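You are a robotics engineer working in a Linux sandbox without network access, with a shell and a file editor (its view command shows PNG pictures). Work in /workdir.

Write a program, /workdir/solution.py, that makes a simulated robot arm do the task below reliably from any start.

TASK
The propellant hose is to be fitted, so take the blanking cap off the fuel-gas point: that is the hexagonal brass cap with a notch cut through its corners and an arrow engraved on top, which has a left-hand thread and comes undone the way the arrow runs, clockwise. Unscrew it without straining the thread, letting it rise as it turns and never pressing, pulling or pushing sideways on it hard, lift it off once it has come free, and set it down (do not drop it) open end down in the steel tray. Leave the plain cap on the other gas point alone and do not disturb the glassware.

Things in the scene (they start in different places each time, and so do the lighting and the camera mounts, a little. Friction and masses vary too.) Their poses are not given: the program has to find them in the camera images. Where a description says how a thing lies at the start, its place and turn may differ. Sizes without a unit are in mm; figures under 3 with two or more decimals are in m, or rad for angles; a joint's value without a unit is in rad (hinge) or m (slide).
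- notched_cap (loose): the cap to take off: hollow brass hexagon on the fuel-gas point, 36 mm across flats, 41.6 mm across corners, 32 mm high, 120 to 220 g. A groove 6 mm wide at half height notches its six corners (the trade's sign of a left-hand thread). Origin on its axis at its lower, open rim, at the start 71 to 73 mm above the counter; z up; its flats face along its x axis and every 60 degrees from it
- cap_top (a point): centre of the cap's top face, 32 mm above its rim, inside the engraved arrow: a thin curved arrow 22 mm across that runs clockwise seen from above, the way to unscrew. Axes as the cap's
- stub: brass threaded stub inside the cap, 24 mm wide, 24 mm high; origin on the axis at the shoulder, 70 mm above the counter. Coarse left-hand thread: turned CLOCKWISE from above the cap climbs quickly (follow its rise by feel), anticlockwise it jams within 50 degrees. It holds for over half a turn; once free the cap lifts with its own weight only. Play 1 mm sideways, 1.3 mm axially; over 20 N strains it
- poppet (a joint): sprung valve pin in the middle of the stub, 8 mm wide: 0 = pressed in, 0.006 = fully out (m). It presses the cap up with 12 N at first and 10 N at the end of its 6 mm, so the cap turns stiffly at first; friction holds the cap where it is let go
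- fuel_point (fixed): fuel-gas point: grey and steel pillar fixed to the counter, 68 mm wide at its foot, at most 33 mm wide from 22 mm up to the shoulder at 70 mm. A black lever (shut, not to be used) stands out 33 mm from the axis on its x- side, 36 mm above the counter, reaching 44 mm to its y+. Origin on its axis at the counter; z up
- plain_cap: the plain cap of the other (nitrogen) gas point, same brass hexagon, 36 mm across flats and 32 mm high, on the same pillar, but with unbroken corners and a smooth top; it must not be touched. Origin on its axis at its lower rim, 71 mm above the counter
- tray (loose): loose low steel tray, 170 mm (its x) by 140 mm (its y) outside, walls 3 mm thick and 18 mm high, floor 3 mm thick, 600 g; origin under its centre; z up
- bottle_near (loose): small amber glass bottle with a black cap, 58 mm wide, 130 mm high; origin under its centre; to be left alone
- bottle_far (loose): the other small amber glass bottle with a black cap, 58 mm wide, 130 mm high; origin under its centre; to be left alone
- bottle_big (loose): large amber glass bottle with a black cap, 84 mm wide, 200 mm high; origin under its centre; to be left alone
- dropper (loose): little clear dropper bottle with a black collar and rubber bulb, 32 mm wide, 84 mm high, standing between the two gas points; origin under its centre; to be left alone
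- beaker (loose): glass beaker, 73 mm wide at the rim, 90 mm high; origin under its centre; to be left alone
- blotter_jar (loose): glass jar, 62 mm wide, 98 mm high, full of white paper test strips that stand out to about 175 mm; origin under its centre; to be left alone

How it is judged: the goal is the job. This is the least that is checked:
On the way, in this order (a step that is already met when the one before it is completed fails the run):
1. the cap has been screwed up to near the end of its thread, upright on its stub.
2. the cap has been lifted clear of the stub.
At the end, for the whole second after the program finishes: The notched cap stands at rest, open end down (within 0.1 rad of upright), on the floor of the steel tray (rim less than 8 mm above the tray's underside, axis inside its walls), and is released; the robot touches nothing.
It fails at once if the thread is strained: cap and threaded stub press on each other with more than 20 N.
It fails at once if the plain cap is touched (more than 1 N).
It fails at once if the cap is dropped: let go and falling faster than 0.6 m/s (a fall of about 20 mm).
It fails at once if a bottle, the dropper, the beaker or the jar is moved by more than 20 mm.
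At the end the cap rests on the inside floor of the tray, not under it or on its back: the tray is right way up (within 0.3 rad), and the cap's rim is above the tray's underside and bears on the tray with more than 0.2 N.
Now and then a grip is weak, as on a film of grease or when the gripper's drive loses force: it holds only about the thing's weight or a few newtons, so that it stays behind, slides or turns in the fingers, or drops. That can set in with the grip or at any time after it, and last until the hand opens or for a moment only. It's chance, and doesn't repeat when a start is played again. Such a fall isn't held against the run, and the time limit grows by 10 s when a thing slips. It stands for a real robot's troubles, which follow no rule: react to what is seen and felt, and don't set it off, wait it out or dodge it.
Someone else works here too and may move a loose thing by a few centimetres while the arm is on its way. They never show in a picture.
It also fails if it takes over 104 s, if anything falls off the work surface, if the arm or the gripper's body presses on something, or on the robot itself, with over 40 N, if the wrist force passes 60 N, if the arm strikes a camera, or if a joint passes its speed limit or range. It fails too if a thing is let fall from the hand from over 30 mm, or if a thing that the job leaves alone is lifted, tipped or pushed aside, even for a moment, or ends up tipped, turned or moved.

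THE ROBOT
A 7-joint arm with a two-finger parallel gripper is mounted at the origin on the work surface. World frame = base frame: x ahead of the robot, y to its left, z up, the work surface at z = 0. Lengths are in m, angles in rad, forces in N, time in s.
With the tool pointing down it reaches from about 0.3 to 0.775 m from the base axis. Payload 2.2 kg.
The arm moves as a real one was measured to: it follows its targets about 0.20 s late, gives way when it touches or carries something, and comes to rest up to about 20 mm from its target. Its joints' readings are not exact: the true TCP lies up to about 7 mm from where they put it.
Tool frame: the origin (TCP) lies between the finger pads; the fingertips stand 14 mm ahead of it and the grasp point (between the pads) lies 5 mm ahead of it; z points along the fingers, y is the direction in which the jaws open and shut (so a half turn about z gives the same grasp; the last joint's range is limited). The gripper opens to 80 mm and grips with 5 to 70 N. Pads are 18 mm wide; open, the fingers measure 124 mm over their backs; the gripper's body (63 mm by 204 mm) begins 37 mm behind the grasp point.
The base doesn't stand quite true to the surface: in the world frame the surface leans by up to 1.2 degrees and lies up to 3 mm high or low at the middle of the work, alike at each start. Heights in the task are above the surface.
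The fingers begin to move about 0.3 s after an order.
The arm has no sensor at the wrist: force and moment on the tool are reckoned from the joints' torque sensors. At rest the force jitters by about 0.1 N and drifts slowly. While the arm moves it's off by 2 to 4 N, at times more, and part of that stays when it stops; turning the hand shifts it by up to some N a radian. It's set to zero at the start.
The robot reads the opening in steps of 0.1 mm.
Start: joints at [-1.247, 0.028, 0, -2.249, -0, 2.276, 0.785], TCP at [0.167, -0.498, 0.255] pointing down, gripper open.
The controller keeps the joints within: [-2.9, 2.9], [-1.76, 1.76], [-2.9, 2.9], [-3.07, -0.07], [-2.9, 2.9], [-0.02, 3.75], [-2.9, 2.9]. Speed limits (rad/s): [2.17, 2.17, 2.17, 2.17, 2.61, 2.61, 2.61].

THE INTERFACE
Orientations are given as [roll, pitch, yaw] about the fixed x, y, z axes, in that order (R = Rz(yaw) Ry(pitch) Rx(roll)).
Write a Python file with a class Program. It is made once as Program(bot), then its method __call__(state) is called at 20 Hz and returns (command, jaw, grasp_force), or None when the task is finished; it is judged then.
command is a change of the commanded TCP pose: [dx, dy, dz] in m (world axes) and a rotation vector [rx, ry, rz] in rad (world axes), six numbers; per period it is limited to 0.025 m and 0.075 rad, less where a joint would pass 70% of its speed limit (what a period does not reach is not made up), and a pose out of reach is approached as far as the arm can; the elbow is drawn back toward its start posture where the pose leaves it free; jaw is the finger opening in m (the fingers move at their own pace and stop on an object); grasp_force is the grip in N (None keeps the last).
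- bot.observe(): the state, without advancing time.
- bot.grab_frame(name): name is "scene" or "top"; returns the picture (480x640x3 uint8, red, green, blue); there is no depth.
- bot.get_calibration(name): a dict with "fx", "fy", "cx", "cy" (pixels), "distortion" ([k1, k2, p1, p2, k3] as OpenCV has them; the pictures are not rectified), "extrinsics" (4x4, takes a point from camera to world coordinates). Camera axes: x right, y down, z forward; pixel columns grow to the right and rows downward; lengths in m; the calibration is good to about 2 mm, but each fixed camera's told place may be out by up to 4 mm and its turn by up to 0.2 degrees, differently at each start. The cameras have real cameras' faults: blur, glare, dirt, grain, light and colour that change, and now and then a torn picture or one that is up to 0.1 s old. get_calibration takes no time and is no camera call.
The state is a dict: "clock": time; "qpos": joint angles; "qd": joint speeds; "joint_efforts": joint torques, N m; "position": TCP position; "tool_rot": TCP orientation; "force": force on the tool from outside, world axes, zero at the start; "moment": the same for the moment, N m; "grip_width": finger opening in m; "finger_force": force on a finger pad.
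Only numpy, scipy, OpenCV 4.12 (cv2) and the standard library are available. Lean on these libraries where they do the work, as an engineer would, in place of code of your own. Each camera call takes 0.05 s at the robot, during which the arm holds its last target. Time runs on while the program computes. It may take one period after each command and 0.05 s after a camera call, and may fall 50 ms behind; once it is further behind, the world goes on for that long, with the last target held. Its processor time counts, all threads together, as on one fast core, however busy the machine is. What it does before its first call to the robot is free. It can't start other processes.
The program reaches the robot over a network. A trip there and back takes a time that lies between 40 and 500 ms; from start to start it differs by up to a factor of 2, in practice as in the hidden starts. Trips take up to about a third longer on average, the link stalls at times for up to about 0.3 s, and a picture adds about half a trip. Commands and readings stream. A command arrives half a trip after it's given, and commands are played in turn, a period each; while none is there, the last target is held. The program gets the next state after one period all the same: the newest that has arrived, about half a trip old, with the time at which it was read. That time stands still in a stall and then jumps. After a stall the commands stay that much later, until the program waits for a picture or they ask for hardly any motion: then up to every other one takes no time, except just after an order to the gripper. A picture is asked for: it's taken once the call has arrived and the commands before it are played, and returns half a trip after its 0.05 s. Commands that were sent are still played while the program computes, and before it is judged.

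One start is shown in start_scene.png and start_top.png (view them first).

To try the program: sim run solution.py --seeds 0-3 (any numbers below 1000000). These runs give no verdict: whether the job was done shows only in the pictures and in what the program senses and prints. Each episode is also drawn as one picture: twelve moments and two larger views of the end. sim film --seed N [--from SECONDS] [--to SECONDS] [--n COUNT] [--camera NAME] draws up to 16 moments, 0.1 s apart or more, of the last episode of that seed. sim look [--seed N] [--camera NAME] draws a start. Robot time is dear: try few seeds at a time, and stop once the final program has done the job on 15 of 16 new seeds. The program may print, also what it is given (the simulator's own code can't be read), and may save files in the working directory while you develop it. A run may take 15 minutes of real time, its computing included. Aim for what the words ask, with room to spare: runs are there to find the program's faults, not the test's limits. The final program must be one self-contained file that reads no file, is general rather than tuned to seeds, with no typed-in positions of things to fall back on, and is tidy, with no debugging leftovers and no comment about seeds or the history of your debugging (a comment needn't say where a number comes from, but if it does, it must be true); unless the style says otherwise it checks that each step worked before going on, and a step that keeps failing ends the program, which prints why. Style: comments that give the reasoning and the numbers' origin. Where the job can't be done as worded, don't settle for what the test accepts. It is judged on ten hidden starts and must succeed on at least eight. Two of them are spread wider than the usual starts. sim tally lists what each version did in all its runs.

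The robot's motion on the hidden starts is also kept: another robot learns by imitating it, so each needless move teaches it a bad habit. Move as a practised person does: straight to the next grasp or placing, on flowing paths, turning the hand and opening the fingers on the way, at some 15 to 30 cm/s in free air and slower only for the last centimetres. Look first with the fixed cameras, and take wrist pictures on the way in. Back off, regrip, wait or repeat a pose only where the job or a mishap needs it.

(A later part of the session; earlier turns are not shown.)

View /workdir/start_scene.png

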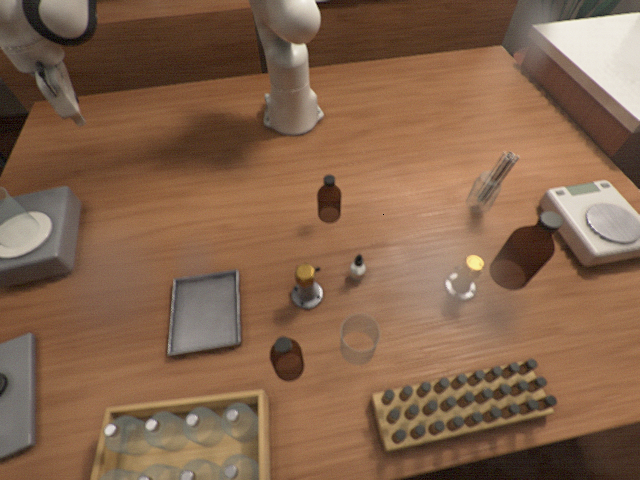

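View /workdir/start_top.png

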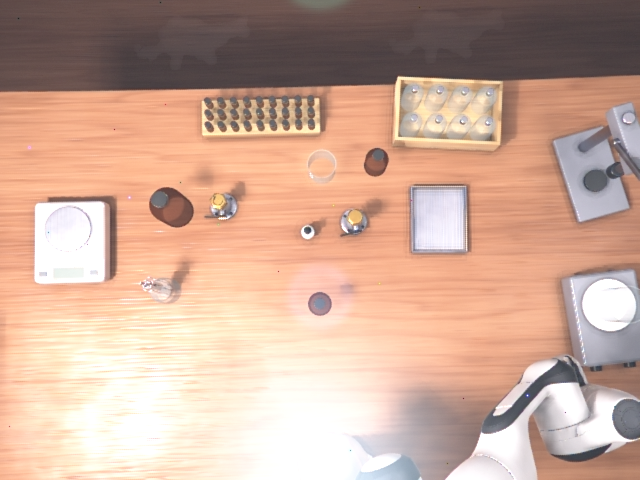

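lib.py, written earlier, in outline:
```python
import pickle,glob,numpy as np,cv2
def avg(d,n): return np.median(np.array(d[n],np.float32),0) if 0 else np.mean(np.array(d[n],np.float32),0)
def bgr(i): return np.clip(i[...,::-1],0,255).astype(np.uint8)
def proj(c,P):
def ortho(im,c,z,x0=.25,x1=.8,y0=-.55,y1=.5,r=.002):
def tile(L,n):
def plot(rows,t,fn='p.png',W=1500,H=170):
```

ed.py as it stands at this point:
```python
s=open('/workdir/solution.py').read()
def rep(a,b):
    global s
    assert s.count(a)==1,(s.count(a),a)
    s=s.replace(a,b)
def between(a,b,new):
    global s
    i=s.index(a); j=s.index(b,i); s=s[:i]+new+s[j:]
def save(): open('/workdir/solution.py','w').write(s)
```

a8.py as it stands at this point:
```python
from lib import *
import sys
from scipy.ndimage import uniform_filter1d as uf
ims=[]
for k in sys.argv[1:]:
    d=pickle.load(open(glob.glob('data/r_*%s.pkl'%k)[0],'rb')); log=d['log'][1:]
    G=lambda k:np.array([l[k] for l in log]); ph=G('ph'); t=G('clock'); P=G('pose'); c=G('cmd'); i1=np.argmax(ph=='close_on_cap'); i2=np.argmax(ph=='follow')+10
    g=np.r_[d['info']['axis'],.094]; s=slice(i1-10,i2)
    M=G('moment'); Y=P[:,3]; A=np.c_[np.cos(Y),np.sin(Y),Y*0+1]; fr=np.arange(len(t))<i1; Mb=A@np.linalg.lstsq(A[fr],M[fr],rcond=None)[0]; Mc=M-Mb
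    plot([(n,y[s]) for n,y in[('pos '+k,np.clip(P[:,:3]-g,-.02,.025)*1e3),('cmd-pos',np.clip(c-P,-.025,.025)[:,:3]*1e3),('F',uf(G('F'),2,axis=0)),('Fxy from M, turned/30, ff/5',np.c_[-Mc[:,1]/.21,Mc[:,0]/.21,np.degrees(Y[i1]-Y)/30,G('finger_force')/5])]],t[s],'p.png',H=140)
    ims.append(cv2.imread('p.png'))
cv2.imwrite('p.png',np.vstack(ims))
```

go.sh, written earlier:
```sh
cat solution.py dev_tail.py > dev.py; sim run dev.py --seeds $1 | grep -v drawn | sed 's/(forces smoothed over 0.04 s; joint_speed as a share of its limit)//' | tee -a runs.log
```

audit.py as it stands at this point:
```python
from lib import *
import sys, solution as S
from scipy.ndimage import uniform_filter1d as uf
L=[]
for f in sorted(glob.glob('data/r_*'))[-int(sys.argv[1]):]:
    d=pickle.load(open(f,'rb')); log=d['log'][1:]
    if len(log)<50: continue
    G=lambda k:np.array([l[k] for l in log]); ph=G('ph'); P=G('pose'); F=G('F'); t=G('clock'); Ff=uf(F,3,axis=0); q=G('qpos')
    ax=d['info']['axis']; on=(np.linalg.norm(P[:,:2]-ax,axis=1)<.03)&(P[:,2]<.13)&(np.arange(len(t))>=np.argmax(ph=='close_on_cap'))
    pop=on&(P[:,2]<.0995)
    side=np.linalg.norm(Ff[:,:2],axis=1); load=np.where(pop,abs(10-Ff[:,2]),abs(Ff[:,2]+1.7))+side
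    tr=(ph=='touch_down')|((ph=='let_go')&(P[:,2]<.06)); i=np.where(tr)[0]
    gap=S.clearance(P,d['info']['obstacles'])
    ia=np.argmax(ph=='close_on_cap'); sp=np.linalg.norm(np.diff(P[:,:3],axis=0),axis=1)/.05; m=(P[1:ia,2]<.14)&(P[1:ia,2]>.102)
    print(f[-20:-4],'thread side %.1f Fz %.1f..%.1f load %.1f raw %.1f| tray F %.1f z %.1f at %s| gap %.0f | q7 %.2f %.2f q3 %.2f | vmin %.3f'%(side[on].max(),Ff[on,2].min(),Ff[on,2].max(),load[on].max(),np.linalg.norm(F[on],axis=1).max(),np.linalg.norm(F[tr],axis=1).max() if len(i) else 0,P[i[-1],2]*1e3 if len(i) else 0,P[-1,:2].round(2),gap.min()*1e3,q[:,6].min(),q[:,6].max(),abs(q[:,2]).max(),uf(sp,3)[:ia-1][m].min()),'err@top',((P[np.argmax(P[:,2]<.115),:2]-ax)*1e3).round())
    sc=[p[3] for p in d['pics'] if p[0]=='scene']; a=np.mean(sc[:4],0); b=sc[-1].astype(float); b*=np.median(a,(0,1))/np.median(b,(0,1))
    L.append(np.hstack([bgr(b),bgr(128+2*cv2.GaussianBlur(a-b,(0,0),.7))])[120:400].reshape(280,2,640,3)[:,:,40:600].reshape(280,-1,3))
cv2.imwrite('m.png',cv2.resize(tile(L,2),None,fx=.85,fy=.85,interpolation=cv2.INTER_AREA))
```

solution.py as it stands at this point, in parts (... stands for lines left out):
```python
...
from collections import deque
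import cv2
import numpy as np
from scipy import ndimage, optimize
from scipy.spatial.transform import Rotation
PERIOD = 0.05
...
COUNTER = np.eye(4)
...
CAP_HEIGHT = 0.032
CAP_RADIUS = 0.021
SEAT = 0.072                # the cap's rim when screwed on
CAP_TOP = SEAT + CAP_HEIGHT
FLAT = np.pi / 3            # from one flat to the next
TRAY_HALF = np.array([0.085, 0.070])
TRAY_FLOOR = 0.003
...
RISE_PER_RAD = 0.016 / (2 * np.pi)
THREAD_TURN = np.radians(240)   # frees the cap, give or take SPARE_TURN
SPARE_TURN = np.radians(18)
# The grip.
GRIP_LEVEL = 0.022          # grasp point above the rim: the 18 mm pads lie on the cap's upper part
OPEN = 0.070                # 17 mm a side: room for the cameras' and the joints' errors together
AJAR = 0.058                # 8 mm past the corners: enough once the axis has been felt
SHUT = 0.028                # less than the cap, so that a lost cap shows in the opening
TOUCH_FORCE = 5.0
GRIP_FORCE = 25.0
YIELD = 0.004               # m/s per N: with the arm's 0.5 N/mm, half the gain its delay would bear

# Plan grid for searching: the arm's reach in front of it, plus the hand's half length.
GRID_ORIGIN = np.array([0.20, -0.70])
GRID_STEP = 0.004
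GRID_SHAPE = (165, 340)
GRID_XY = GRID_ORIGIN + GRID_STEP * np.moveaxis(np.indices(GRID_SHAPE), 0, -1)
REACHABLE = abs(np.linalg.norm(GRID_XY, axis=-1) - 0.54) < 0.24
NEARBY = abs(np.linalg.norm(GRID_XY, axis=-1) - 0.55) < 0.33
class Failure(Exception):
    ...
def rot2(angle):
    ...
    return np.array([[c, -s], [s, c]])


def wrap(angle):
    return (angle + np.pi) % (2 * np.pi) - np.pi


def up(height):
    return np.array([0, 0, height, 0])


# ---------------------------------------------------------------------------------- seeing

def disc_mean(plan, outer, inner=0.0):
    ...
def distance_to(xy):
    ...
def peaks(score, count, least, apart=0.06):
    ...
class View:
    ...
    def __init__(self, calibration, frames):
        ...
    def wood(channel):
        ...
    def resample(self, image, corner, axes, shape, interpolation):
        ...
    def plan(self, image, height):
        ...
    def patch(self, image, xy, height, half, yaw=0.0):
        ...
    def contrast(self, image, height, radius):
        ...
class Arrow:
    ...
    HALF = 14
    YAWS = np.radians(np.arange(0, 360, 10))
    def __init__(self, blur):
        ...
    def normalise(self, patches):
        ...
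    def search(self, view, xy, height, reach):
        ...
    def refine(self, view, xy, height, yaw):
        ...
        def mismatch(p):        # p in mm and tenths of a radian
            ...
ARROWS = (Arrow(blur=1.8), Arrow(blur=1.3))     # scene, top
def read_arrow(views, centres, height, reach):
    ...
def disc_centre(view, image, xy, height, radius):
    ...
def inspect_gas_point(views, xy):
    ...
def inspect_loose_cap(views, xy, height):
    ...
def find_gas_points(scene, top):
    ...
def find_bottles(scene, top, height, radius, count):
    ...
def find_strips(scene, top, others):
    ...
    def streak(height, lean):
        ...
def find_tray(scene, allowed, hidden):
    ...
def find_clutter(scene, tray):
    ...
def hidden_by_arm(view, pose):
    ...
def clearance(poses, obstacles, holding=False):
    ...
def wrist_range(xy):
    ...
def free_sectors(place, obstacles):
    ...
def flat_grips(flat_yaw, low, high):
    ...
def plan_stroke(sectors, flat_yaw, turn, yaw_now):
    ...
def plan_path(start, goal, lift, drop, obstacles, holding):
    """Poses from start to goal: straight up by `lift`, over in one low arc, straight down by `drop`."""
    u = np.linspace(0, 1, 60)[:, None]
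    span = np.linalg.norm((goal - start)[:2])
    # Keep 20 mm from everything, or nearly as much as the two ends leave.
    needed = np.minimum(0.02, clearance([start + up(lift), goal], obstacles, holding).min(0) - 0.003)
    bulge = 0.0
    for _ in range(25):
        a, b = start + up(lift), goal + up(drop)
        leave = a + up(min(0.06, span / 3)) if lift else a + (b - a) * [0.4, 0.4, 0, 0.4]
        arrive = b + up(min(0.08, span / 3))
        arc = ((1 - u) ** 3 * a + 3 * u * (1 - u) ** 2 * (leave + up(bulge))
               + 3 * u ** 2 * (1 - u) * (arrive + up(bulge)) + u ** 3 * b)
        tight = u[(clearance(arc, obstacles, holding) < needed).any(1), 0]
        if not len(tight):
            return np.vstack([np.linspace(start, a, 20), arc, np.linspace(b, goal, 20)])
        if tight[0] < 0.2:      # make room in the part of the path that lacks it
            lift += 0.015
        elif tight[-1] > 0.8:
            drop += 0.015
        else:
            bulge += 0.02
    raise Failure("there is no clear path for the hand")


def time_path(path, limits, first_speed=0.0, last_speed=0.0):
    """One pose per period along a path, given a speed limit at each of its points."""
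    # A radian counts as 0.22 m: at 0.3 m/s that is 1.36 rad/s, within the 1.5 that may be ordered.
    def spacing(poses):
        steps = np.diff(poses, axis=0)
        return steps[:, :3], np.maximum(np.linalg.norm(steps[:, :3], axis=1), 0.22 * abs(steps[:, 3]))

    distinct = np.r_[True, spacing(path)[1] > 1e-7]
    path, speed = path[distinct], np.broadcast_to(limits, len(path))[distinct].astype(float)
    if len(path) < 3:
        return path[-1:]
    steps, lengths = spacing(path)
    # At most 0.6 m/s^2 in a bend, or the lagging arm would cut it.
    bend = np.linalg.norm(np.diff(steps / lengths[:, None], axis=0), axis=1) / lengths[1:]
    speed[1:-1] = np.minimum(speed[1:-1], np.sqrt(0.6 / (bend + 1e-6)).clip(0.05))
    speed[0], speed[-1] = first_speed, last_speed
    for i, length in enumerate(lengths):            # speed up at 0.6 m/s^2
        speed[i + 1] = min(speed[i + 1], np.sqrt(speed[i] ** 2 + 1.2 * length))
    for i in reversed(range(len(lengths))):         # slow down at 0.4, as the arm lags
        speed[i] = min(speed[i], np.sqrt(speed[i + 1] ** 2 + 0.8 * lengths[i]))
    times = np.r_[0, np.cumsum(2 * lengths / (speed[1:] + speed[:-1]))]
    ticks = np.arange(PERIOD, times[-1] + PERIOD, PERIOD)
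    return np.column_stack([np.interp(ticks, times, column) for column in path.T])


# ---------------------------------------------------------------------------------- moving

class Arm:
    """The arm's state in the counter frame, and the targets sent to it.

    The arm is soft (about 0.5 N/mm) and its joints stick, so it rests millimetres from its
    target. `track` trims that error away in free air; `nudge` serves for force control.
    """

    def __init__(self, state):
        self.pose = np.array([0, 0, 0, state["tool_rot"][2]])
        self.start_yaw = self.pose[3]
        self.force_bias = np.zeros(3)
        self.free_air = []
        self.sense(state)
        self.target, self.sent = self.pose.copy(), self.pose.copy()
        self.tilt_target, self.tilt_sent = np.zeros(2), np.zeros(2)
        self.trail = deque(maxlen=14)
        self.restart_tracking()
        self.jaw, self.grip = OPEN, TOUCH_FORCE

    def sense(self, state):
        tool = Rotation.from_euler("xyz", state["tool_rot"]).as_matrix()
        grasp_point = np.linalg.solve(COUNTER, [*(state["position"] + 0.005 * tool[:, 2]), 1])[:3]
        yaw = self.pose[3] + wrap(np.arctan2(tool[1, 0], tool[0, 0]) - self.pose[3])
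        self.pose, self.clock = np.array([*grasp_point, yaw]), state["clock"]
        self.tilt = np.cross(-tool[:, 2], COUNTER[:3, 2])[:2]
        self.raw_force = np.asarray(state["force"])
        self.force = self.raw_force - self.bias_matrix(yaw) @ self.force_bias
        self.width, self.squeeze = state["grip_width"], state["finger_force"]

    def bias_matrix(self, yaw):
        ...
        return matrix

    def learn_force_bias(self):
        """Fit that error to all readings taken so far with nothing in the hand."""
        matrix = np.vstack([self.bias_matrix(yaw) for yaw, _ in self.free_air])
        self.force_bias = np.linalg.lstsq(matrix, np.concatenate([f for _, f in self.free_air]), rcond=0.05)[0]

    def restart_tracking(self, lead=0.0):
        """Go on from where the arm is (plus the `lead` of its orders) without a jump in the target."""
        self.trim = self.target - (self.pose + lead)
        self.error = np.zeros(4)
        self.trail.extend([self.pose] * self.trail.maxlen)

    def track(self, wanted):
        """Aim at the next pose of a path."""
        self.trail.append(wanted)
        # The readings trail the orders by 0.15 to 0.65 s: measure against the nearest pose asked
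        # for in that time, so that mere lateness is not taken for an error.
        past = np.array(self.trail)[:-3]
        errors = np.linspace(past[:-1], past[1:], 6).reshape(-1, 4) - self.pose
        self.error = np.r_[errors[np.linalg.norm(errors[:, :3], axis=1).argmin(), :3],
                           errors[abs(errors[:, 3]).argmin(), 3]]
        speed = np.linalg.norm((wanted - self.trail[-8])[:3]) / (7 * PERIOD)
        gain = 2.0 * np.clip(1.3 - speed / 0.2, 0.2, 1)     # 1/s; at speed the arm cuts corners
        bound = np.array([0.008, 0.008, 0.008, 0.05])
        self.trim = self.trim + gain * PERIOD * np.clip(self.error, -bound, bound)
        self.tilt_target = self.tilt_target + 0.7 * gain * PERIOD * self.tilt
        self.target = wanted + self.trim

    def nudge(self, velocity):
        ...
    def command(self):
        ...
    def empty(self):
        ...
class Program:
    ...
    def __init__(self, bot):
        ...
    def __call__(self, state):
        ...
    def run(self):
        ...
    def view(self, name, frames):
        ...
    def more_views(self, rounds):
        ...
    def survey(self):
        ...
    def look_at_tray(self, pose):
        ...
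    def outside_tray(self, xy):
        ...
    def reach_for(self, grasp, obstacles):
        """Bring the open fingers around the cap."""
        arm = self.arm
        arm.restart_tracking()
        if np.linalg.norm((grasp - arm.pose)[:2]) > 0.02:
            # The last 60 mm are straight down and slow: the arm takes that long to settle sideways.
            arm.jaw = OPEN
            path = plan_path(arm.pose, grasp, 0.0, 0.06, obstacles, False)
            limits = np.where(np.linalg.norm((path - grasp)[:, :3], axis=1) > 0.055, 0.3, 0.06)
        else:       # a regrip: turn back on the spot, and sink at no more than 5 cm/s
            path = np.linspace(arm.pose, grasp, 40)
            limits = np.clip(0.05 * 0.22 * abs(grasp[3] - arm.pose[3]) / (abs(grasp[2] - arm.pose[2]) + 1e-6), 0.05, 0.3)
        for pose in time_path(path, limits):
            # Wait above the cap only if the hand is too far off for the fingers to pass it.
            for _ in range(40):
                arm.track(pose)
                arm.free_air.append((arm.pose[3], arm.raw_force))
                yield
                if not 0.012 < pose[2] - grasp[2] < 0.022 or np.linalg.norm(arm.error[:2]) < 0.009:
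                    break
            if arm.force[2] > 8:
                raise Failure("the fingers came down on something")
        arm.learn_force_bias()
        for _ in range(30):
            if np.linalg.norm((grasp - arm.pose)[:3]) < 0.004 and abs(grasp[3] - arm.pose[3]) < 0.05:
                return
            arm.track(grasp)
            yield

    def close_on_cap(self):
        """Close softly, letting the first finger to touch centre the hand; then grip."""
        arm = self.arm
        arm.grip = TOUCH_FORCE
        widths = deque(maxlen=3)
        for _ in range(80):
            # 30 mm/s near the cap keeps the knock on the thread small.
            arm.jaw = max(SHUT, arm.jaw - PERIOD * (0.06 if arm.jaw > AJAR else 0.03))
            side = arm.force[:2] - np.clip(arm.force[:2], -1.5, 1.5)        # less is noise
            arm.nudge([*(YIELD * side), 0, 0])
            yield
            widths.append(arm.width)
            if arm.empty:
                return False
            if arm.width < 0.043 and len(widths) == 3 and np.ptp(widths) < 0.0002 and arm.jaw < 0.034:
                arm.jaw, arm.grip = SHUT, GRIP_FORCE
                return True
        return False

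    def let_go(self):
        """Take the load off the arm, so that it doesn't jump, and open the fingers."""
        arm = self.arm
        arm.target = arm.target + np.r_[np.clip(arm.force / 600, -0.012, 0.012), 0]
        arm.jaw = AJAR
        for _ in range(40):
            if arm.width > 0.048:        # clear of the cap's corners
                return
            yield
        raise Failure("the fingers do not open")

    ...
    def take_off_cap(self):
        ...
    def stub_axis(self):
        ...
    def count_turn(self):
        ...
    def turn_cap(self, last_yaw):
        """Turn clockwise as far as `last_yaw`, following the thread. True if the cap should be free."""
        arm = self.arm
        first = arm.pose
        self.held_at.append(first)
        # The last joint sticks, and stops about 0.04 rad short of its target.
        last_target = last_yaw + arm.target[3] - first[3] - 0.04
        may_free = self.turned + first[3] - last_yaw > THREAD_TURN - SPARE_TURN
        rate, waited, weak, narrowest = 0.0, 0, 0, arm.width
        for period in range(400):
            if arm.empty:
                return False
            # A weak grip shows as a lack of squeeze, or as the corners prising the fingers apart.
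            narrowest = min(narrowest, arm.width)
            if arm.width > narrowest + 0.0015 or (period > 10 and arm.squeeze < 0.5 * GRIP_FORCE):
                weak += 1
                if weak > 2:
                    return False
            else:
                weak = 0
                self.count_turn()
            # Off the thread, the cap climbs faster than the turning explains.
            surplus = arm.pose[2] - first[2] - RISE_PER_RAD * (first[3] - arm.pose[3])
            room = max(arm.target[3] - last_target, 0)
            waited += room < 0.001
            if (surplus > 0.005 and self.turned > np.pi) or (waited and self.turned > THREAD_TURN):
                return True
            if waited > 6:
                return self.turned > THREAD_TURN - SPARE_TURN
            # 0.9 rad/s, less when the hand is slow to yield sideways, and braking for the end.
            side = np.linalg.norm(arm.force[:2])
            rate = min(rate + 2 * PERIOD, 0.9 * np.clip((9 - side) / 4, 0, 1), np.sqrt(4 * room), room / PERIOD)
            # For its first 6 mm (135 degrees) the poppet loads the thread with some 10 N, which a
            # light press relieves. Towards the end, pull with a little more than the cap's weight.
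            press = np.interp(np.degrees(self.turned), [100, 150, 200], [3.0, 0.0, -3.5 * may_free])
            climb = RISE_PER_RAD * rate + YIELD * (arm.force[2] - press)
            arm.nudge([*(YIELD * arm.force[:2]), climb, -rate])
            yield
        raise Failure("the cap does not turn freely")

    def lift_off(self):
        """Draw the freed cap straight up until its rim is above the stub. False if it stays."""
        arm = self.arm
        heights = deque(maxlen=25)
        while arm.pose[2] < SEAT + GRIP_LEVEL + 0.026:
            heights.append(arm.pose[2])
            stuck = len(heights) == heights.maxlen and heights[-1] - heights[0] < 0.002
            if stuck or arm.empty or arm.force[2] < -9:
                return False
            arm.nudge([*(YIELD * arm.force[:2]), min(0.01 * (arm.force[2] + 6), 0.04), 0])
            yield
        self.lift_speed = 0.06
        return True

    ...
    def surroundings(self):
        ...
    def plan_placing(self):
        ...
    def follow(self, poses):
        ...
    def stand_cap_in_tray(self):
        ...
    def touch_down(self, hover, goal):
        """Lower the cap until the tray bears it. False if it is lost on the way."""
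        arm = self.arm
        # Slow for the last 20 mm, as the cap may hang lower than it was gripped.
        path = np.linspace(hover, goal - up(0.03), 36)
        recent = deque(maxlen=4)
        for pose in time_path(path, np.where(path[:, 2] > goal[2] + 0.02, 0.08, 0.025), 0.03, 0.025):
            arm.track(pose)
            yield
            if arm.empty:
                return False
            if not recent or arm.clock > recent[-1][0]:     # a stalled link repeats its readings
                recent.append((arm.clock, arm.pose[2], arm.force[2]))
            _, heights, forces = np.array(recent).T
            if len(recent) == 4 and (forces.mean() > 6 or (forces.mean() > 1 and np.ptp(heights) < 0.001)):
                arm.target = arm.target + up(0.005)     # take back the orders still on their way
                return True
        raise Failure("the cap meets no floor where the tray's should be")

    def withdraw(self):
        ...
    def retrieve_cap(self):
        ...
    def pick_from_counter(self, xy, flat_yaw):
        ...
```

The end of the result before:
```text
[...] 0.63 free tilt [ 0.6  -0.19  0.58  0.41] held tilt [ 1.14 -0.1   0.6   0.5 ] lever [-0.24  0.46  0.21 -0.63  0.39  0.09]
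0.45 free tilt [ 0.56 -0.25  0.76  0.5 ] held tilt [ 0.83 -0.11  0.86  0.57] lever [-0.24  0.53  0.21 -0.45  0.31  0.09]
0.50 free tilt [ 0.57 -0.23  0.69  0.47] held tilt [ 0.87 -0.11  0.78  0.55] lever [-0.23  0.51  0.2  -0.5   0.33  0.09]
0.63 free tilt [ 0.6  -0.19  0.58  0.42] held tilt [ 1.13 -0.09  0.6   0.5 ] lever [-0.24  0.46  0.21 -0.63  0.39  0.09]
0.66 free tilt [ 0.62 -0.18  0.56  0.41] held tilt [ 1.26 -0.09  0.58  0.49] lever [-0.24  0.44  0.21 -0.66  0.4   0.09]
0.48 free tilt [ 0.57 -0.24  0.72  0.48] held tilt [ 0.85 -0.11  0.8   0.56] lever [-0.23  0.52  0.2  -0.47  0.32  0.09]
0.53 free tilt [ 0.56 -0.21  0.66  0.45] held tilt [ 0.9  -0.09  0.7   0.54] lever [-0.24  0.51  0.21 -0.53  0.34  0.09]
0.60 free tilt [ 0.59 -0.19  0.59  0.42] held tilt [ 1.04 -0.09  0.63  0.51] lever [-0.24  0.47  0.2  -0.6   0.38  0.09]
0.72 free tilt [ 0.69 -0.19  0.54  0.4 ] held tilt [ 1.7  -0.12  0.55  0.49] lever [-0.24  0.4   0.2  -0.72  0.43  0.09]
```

```bash
cd /workdir; cat > a9.py <<'E'
from lib import *
import sys
ims=[]
for k in sys.argv[1:]:
    d=pickle.load(open(glob.glob('data/r_*%s.pkl'%k)[0],'rb')); log=d['log'][1:]
    G=lambda k:np.array([l[k] for l in log]); ph=G('ph'); t=G('clock'); P=G('pose'); c=G('cmd'); i1=np.argmax(ph=='close_on_cap'); ax=d['info']['axis']; az=np.arctan2(ax[1],ax[0])
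    T=np.array([[np.cos(az),np.sin(az),0],[-np.sin(az),np.cos(az),0],[0,0,1]]); g=np.r_[ax,.094]; s=slice(max(i1-75,0),i1+25)
    plot([(n,y[s]) for n,y in[('pos r,t,z; cmd r,t,z '+k,np.clip(np.c_[(P[:,:3]-g)@T.T,(c[:,:3]-g)@T.T],-.02,.025)*1e3),('q3,q5',G('qpos')[:,[2,4]])]],t[s],'p.png',H=200,W=900)
    ims.append(cv2.imread('p.png'))
cv2.imwrite('p.png',tile(ims,2))
E
python3 a9.py 26329 23663 26386 23666 25469 23667 23664 26011
```

View /workdir/p.png

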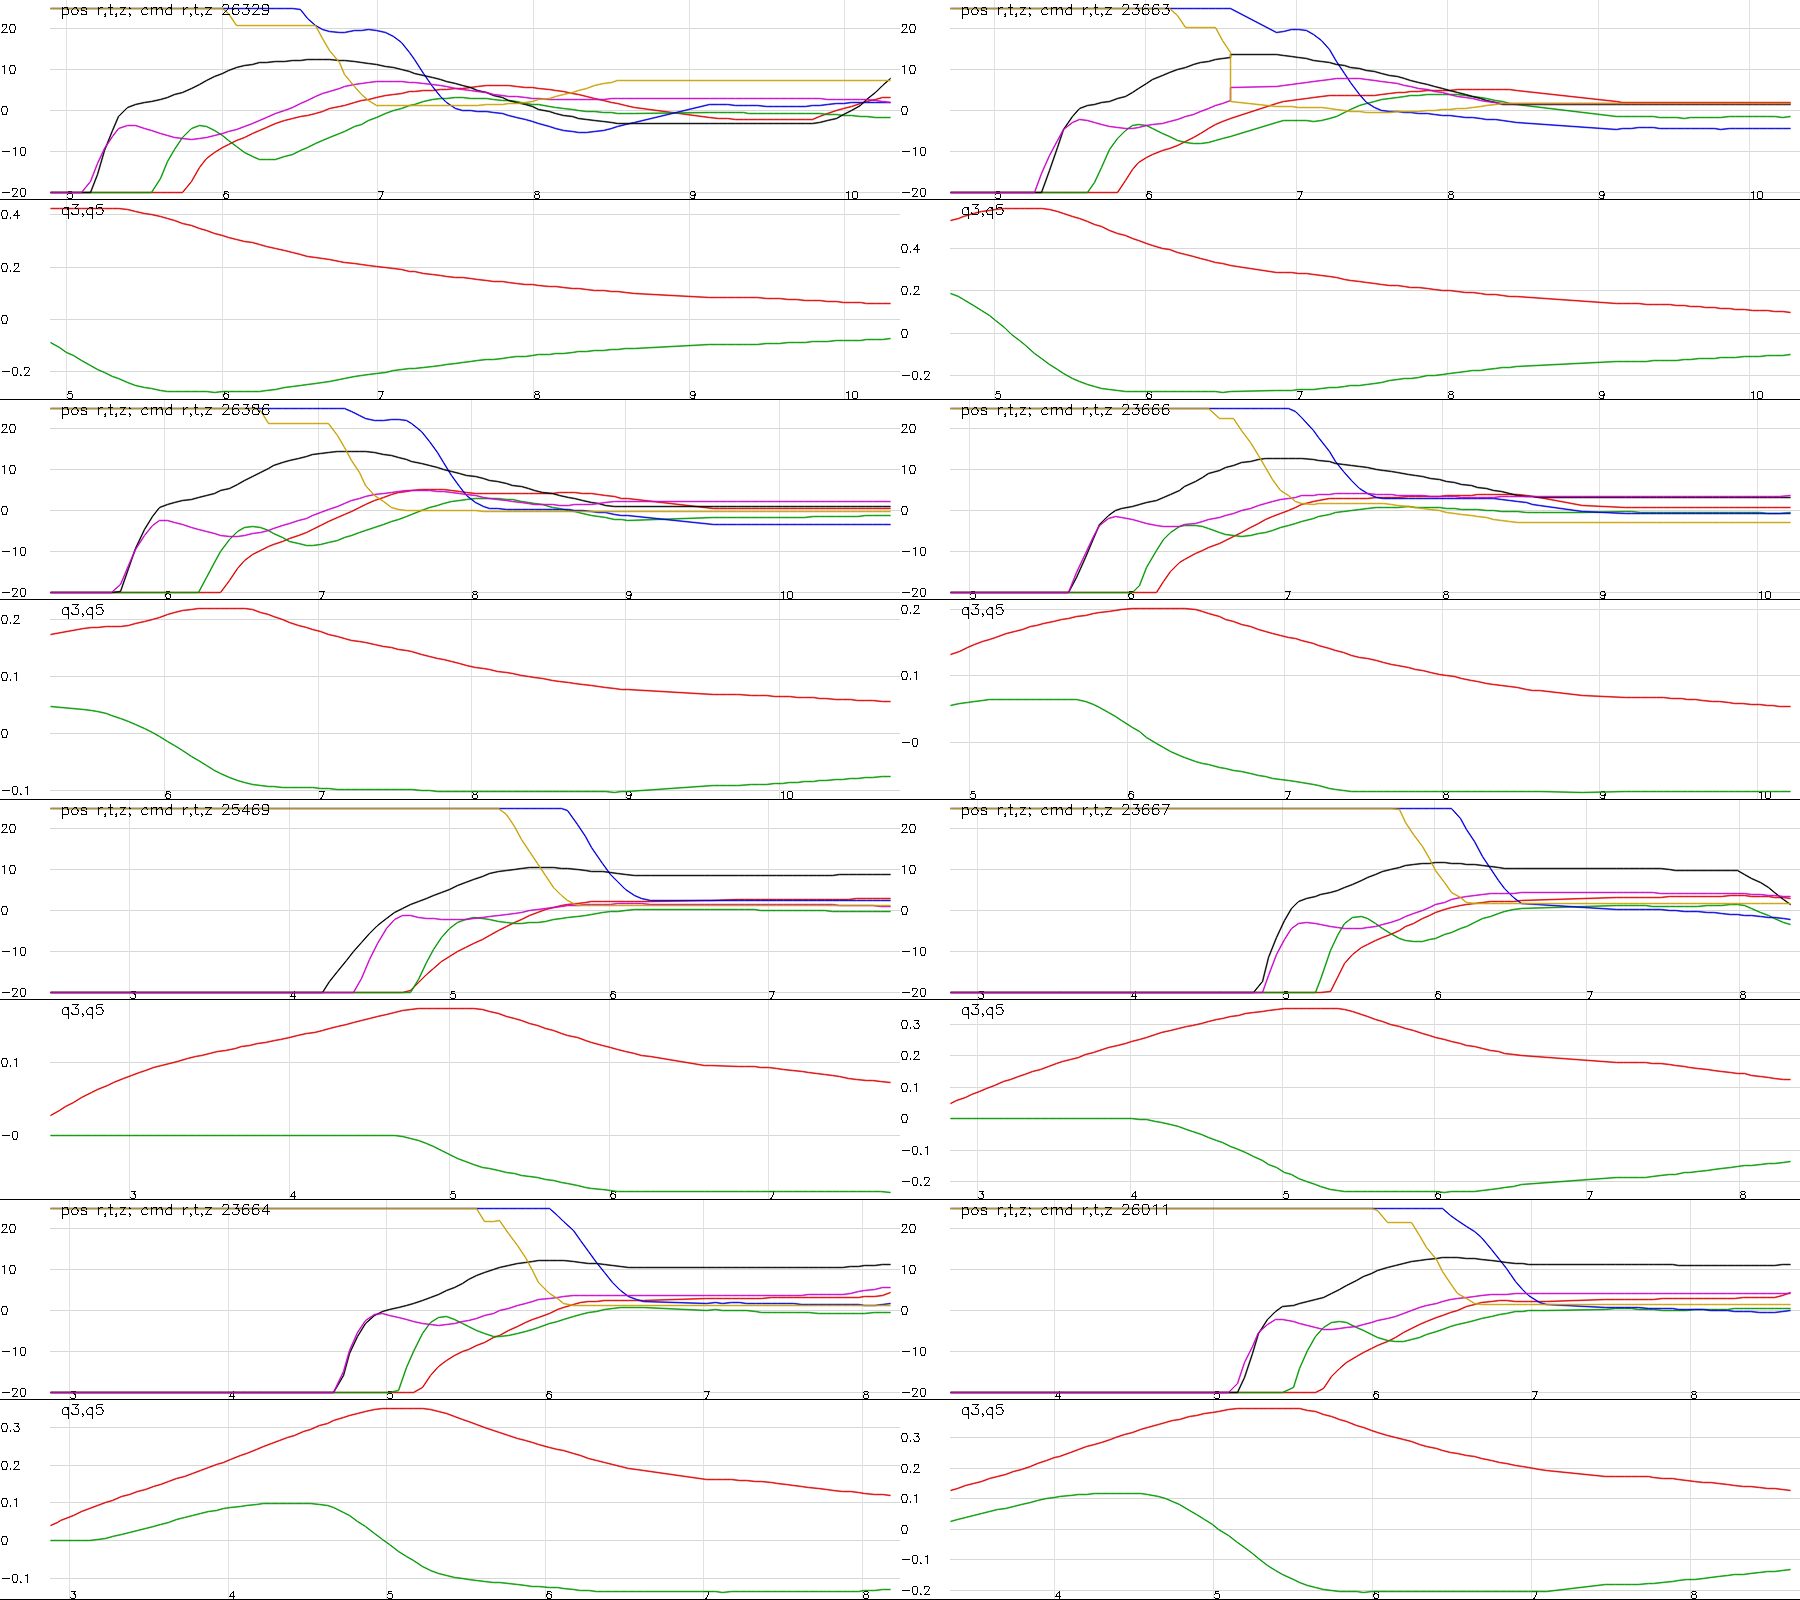

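```bash
cd /workdir; python3 - <<'E'
from ed import *
rep("YIELD = 0.004               # m/s per N: with the arm's 0.5 N/mm, half the gain its delay would bear","YIELD = 0.003               # m/s per N; at 0.004 the arm (0.6 N/mm, 0.4 s late) was seen to ring".replace("was seen to ring","starts to ring"))
rep("# Plan grid for searching","""# The arm, as measured. Vectors are (outward from the base, to the left of that, up).
TCP_ERROR = np.array([0.004, -0.0025, 0])       # reading minus truth: the stub's axis felt against seen
SAG = np.array([0.001, 0.0025, 0.004])          # target minus pose, in the middle of the joints' friction
SINKING = np.array([0.006, 0, -0.004])          # added to that while sinking, taken off while rising

# Plan grid for searching""")
rep("def up(height):",'''def outward(vector, at):
    """A vector given as (outward, left, up) at a place, as a change of pose."""
    return np.array([*(rot2(np.arctan2(at[1], at[0])) @ vector[:2]), vector[2], 0])


def up(height):''')
rep('''    The arm is soft (about 0.5 N/mm) and its joints stick, so it rests millimetres from its
    target. `track` trims that error away in free air; `nudge` serves for force control.''','''    The arm is soft and its joints stick, so it rests millimetres from its target. In free air
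    `track` allows for that and trims away what is left; `nudge` serves for force control.''')
rep("        self.trail = deque(maxlen=14)\n","        self.trail = deque(maxlen=14)\n        self.sinking = 0.0\n")
rep('''        self.pose, self.clock = np.array([*grasp_point, yaw]), state["clock"]
''','''        self.pose = np.array([*grasp_point, yaw]) - outward(TCP_ERROR, grasp_point)
        self.clock = state["clock"]
''')
rep("self.trim = self.target - (self.pose + lead)","self.trim = self.target - (self.pose + lead + self.slack())")
rep("    def restart_tracking",'''    def slack(self):
        """How far the target must stand off the pose to overcome the joints' friction."""
        return outward(SAG + self.sinking * SINKING, self.pose)

    def relax(self):
        """Aim at the present place, so that the hand stays there once nothing holds it."""
        self.sinking = 0.5
        self.target = np.r_[(self.pose + self.slack())[:3], self.target[3]]

    def restart_tracking''')
between("        speed = np.linalg.norm((wanted","    def nudge",'''        velocity = (wanted - self.trail[-2])[:3] / PERIOD
        self.sinking = np.clip(self.sinking - velocity[2] * PERIOD / 0.005, -1, 1)
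        # At speed the arm cuts corners, which says nothing of where it will stop: the trim then
        # fades instead of learning. Chasing the last millimetre would only make the arm hunt.
        speed = np.linalg.norm((wanted - self.trail[-10])[:3]) / (9 * PERIOD)
        slow = np.clip(2 - speed / 0.065, 0, 1)
        small, large = np.array([0.001, 0.001, 0.0015, 0]), np.array([0.008, 0.008, 0.008, 0.05])
        error = np.clip(self.error - np.clip(self.error, -small, small), -large, large)
        self.trim = self.trim + PERIOD * (1.3 * slow * error - 2 * (1 - slow) * self.trim)
        self.tilt_target = self.tilt_target + PERIOD * (0.4 + slow) * self.tilt
        self.target = wanted + self.slack() + self.trim

''')
rep('''            path = np.linspace(arm.pose, grasp, 40)
''','''            if np.linalg.norm((grasp - arm.pose)[:3]) < 0.004:      # too little to unstick the joints for
                grasp = np.r_[arm.pose[:3], grasp[3]]
            path = np.linspace(arm.pose, grasp, 40)
''')
rep("        for _ in range(30):\n            if np.linalg.norm((grasp - arm.pose)[:3]) < 0.004 and abs(grasp[3] - arm.pose[3]) < 0.05:","        for _ in range(25):\n            if np.all(abs(grasp - arm.pose) < [0.003, 0.003, 0.004, 0.06]):")
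rep("            # 30 mm/s near the cap keeps","            # 25 mm/s near the cap keeps"); rep("AJAR else 0.03))","AJAR - 0.006 else 0.025))")
rep("        arm.target = arm.target + np.r_[np.clip(arm.force / 600, -0.012, 0.012), 0]\n","        arm.relax()\n")
rep("                arm.target = arm.target + up(0.005)     # take back the orders still on their way\n","")
rep('''            if (surplus > 0.005 and self.turned > np.pi) or (waited and self.turned > THREAD_TURN):
                return True
            if waited > 6:
                return self.turned > THREAD_TURN - SPARE_TURN
''','''            if (surplus > 0.005 and self.turned > np.pi) or (waited > 2 and finishing):
                return True
            if waited > 6:
                return False
''')
rep("may_free = self.turned + first[3] - last_yaw > THREAD_TURN - SPARE_TURN","finishing = self.turned + first[3] - last_yaw > THREAD_TURN + SPARE_TURN / 2")
rep("[100, 150, 200], [3.0, 0.0, -3.5 * may_free])","[100, 150, 210], [4.5, 0.0, -3.5 if finishing else -1.0])")
rep("# 0.9 rad/s, less","# 0.8 rad/s, less"); rep("0.9 * np.clip((9 - side) / 4, 0, 1)","0.8 * np.clip((8 - side) / 4.5, 0, 1)")
rep("For its first 6 mm (135 degrees)","For the first 120 degrees")
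rep("min(0.01 * (arm.force[2] + 6), 0.04)","min(0.008 * (arm.force[2] + 6), 0.04)")
rep("        self.lift_speed = 0.06\n","        self.lift_speed, arm.sinking = 0.06, -1.0\n")
rep('''        # Slow for the last 20 mm, as the cap may hang lower than it was gripped.
''','''        # Slow for the last 20 mm, as the cap may hang lower than it was gripped; slowest for the last 8.
''')
rep("np.where(path[:, 2] > goal[2] + 0.02, 0.08, 0.025), 0.03, 0.025)","np.interp(path[:, 2] - goal[2], [0.008, 0.02, 0.03], [0.018, 0.04, 0.08]), 0.03, 0.018)")
rep("goal - up(0.03), 36","goal - up(0.02), 40")
save()
E
sed -i "s/side\[on\].max(),Ff/side[on].max(),Ff/" audit.py; bash go.sh 32,35,36,37; python3 audit.py 4;  python3 a8.py $(ls data/r_* | tail -4 | sed 's/.*_\([0-9]*\).pkl/\1/'); cp p.png p0.png; python3 a9.py $(ls data/r_* | tail -4 | sed 's/.*_\([0-9]*\).pkl/\1/')
```

View /workdir/p0.png

View /workdir/p.png

```text
seed 32: ran (33.54 s, 0.62 s of it while the program computed)
  peaks : {'wrist_N': 6.53, 'joint_speed': 0.48}
  printed:
    Done: the cap stands in the tray.
    reach_for@0.0 take_off_cap@6.5 tray(True,0) close_on_cap@6.5(z94.8) turn_cap@8.3(0,w36.0) let_go@10.8(79,w35.9)(z95.4) reach_for@11.3 close_on_cap@13.7(z97.9) turn_cap@15.0(80,w36.6) let_go@18.4(197,w36.2)(z100.2) reach_for@19.0 close_on_cap@21.6(z100.8) turn_cap@23.0(198,w37.0) lift_off@25.1(265,w36.6) follow@26.0 tray(True,8) touch_down@27.5 let_go@29.8(265,w36.6)(z24.4) withdraw@30.6 end@31.7
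    axis [ 0.659 -0.056] off [ 2.8 -4.8] bias [ 0.2 -0.8 -0.1]
    /workdir/data/r_1799218365_1559.pkl
seed 35: ran (45.63 s, 0.57 s of it while the program computed)
  peaks : {'wrist_N': 10.35, 'joint_speed': 0.45}; upsets: ['tray was moved 22 mm at 3.2 s']
  printed:
    Done: the cap stands in the tray.
    reach_for@0.0 take_off_cap@7.3 tray(True,24) close_on_cap@7.3(z94.1) turn_cap@9.1(-0,w36.3) let_go@11.2(62,w36.0)(z95.7) reach_for@11.8 close_on_cap@13.4(z92.3) turn_cap@14.5(64,w37.5) let_go@17.0(118,w36.2)(z95.2) reach_for@17.8 close_on_cap@20.4(z100.8) turn_cap@21.9(123,w37.9) let_go@23.9(179,w37.1)(z104.4) reach_for@24.6 close_on_cap@27.3(z102.9) turn_cap@28.8(183,w36.9) let_go@30.8(239,w36.3)(z108.3) reach_for@31.6 close_on_cap@34.0(z107.6) turn_cap@35.4(244,w36.0) lift_off@36.7(269,w35.9) follow@37.5 tray(True,8) touch_down@40.6 let_go@42.4(269,w35.9)(z29.3) withdraw@43.0 end@44.1
    axis [0.648 0.309] off [ 0.  -0.9] bias [ 0.2 -1.4  0.2]
    /workdir/data/r_1799218401_1563.pkl
seed 36: ran (24.77 s, 0.5 s of it while the program computed)
  peaks : {'wrist_N': 7.25, 'joint_speed': 0.37}
  printed:
    Done: the cap stands in the tray.
    reach_for@0.0 take_off_cap@7.7 tray(True,0) close_on_cap@7.8(z95.9) turn_cap@9.5(-1,w36.0) lift_off@16.1(267,w35.9) follow@16.8 tray(True,0) touch_down@19.5 let_go@21.2(267,w35.9)(z29.9) withdraw@22.0 end@23.1
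    axis [0.472 0.234] off [-0.4  0.5] bias [ 0.6 -1.6 -0.3]
    /workdir/data/r_1799218349_1560.pkl
seed 37: ran (38.59 s, 0.55 s of it while the program computed)
  peaks : {'wrist_N': 11.27, 'joint_speed': 0.5}
  printed:
    Done: the cap stands in the tray.
    reach_for@0.0 take_off_cap@6.0 tray(True,0) close_on_cap@6.1(z96.3) turn_cap@7.7(0,w37.3) let_go@9.7(65,w36.7)(z98.0) reach_for@10.3 close_on_cap@12.0(z96.7) turn_cap@13.3(66,w36.6) let_go@15.2(123,w36.2)(z99.0) reach_for@15.8 close_on_cap@17.5(z98.5) turn_cap@18.8(124,w36.4) let_go@20.8(184,w36.0)(z99.4) reach_for@21.4 close_on_cap@23.0(z102.0) turn_cap@24.3(184,w36.6) let_go@26.2(243,w36.2)(z105.5) reach_for@26.8 close_on_cap@28.5(z105.1) turn_cap@29.7(244,w37.1) lift_off@30.9(273,w36.6) follow@31.6 tray(True,8) touch_down@33.4 let_go@35.3(273,w36.6)(z28.4) withdraw@35.9 end@37.0
    axis [0.426 0.045] off [-2.8 -0.7] bias [-2.6  0.1 -0.9]
    /workdir/data/r_1799218397_1562.pkl
4 run
_1799218349_1560 thread side 4.8 Fz -3.3..6.6 load 14.1 raw 7.9| tray F 7.3 z 29.3 at [ 0.66 -0.25]| gap 21 | q7 -2.26 2.45 q3 0.31 | vmin 0.018 err@top [-2. -3.]
_1799218365_1559 thread side 5.0 Fz -3.4..5.4 load 16.8 raw 7.0| tray F 7.8 z 24.3 at [ 0.56 -0.23]| gap 11 | q7 -2.34 0.79 q3 0.36 | vmin 0.051 err@top [-3. -3.]
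_1799218397_1562 thread side 5.1 Fz -3.6..8.6 load 14.9 raw 10.0| tray F 12.4 z 28.6 at [ 0.45 -0.25]| gap 9 | q7 0.17 1.32 q3 0.40 | vmin 0.050 err@top [-3. -3.]
_1799218401_1563 thread side 8.5 Fz -3.6..7.9 load 20.2 raw 11.0| tray F 4.2 z 29.4 at [ 0.51 -0.35]| gap 13 | q7 -1.03 0.79 q3 0.43 | vmin 0.013 err@top [-3. -5.]
```

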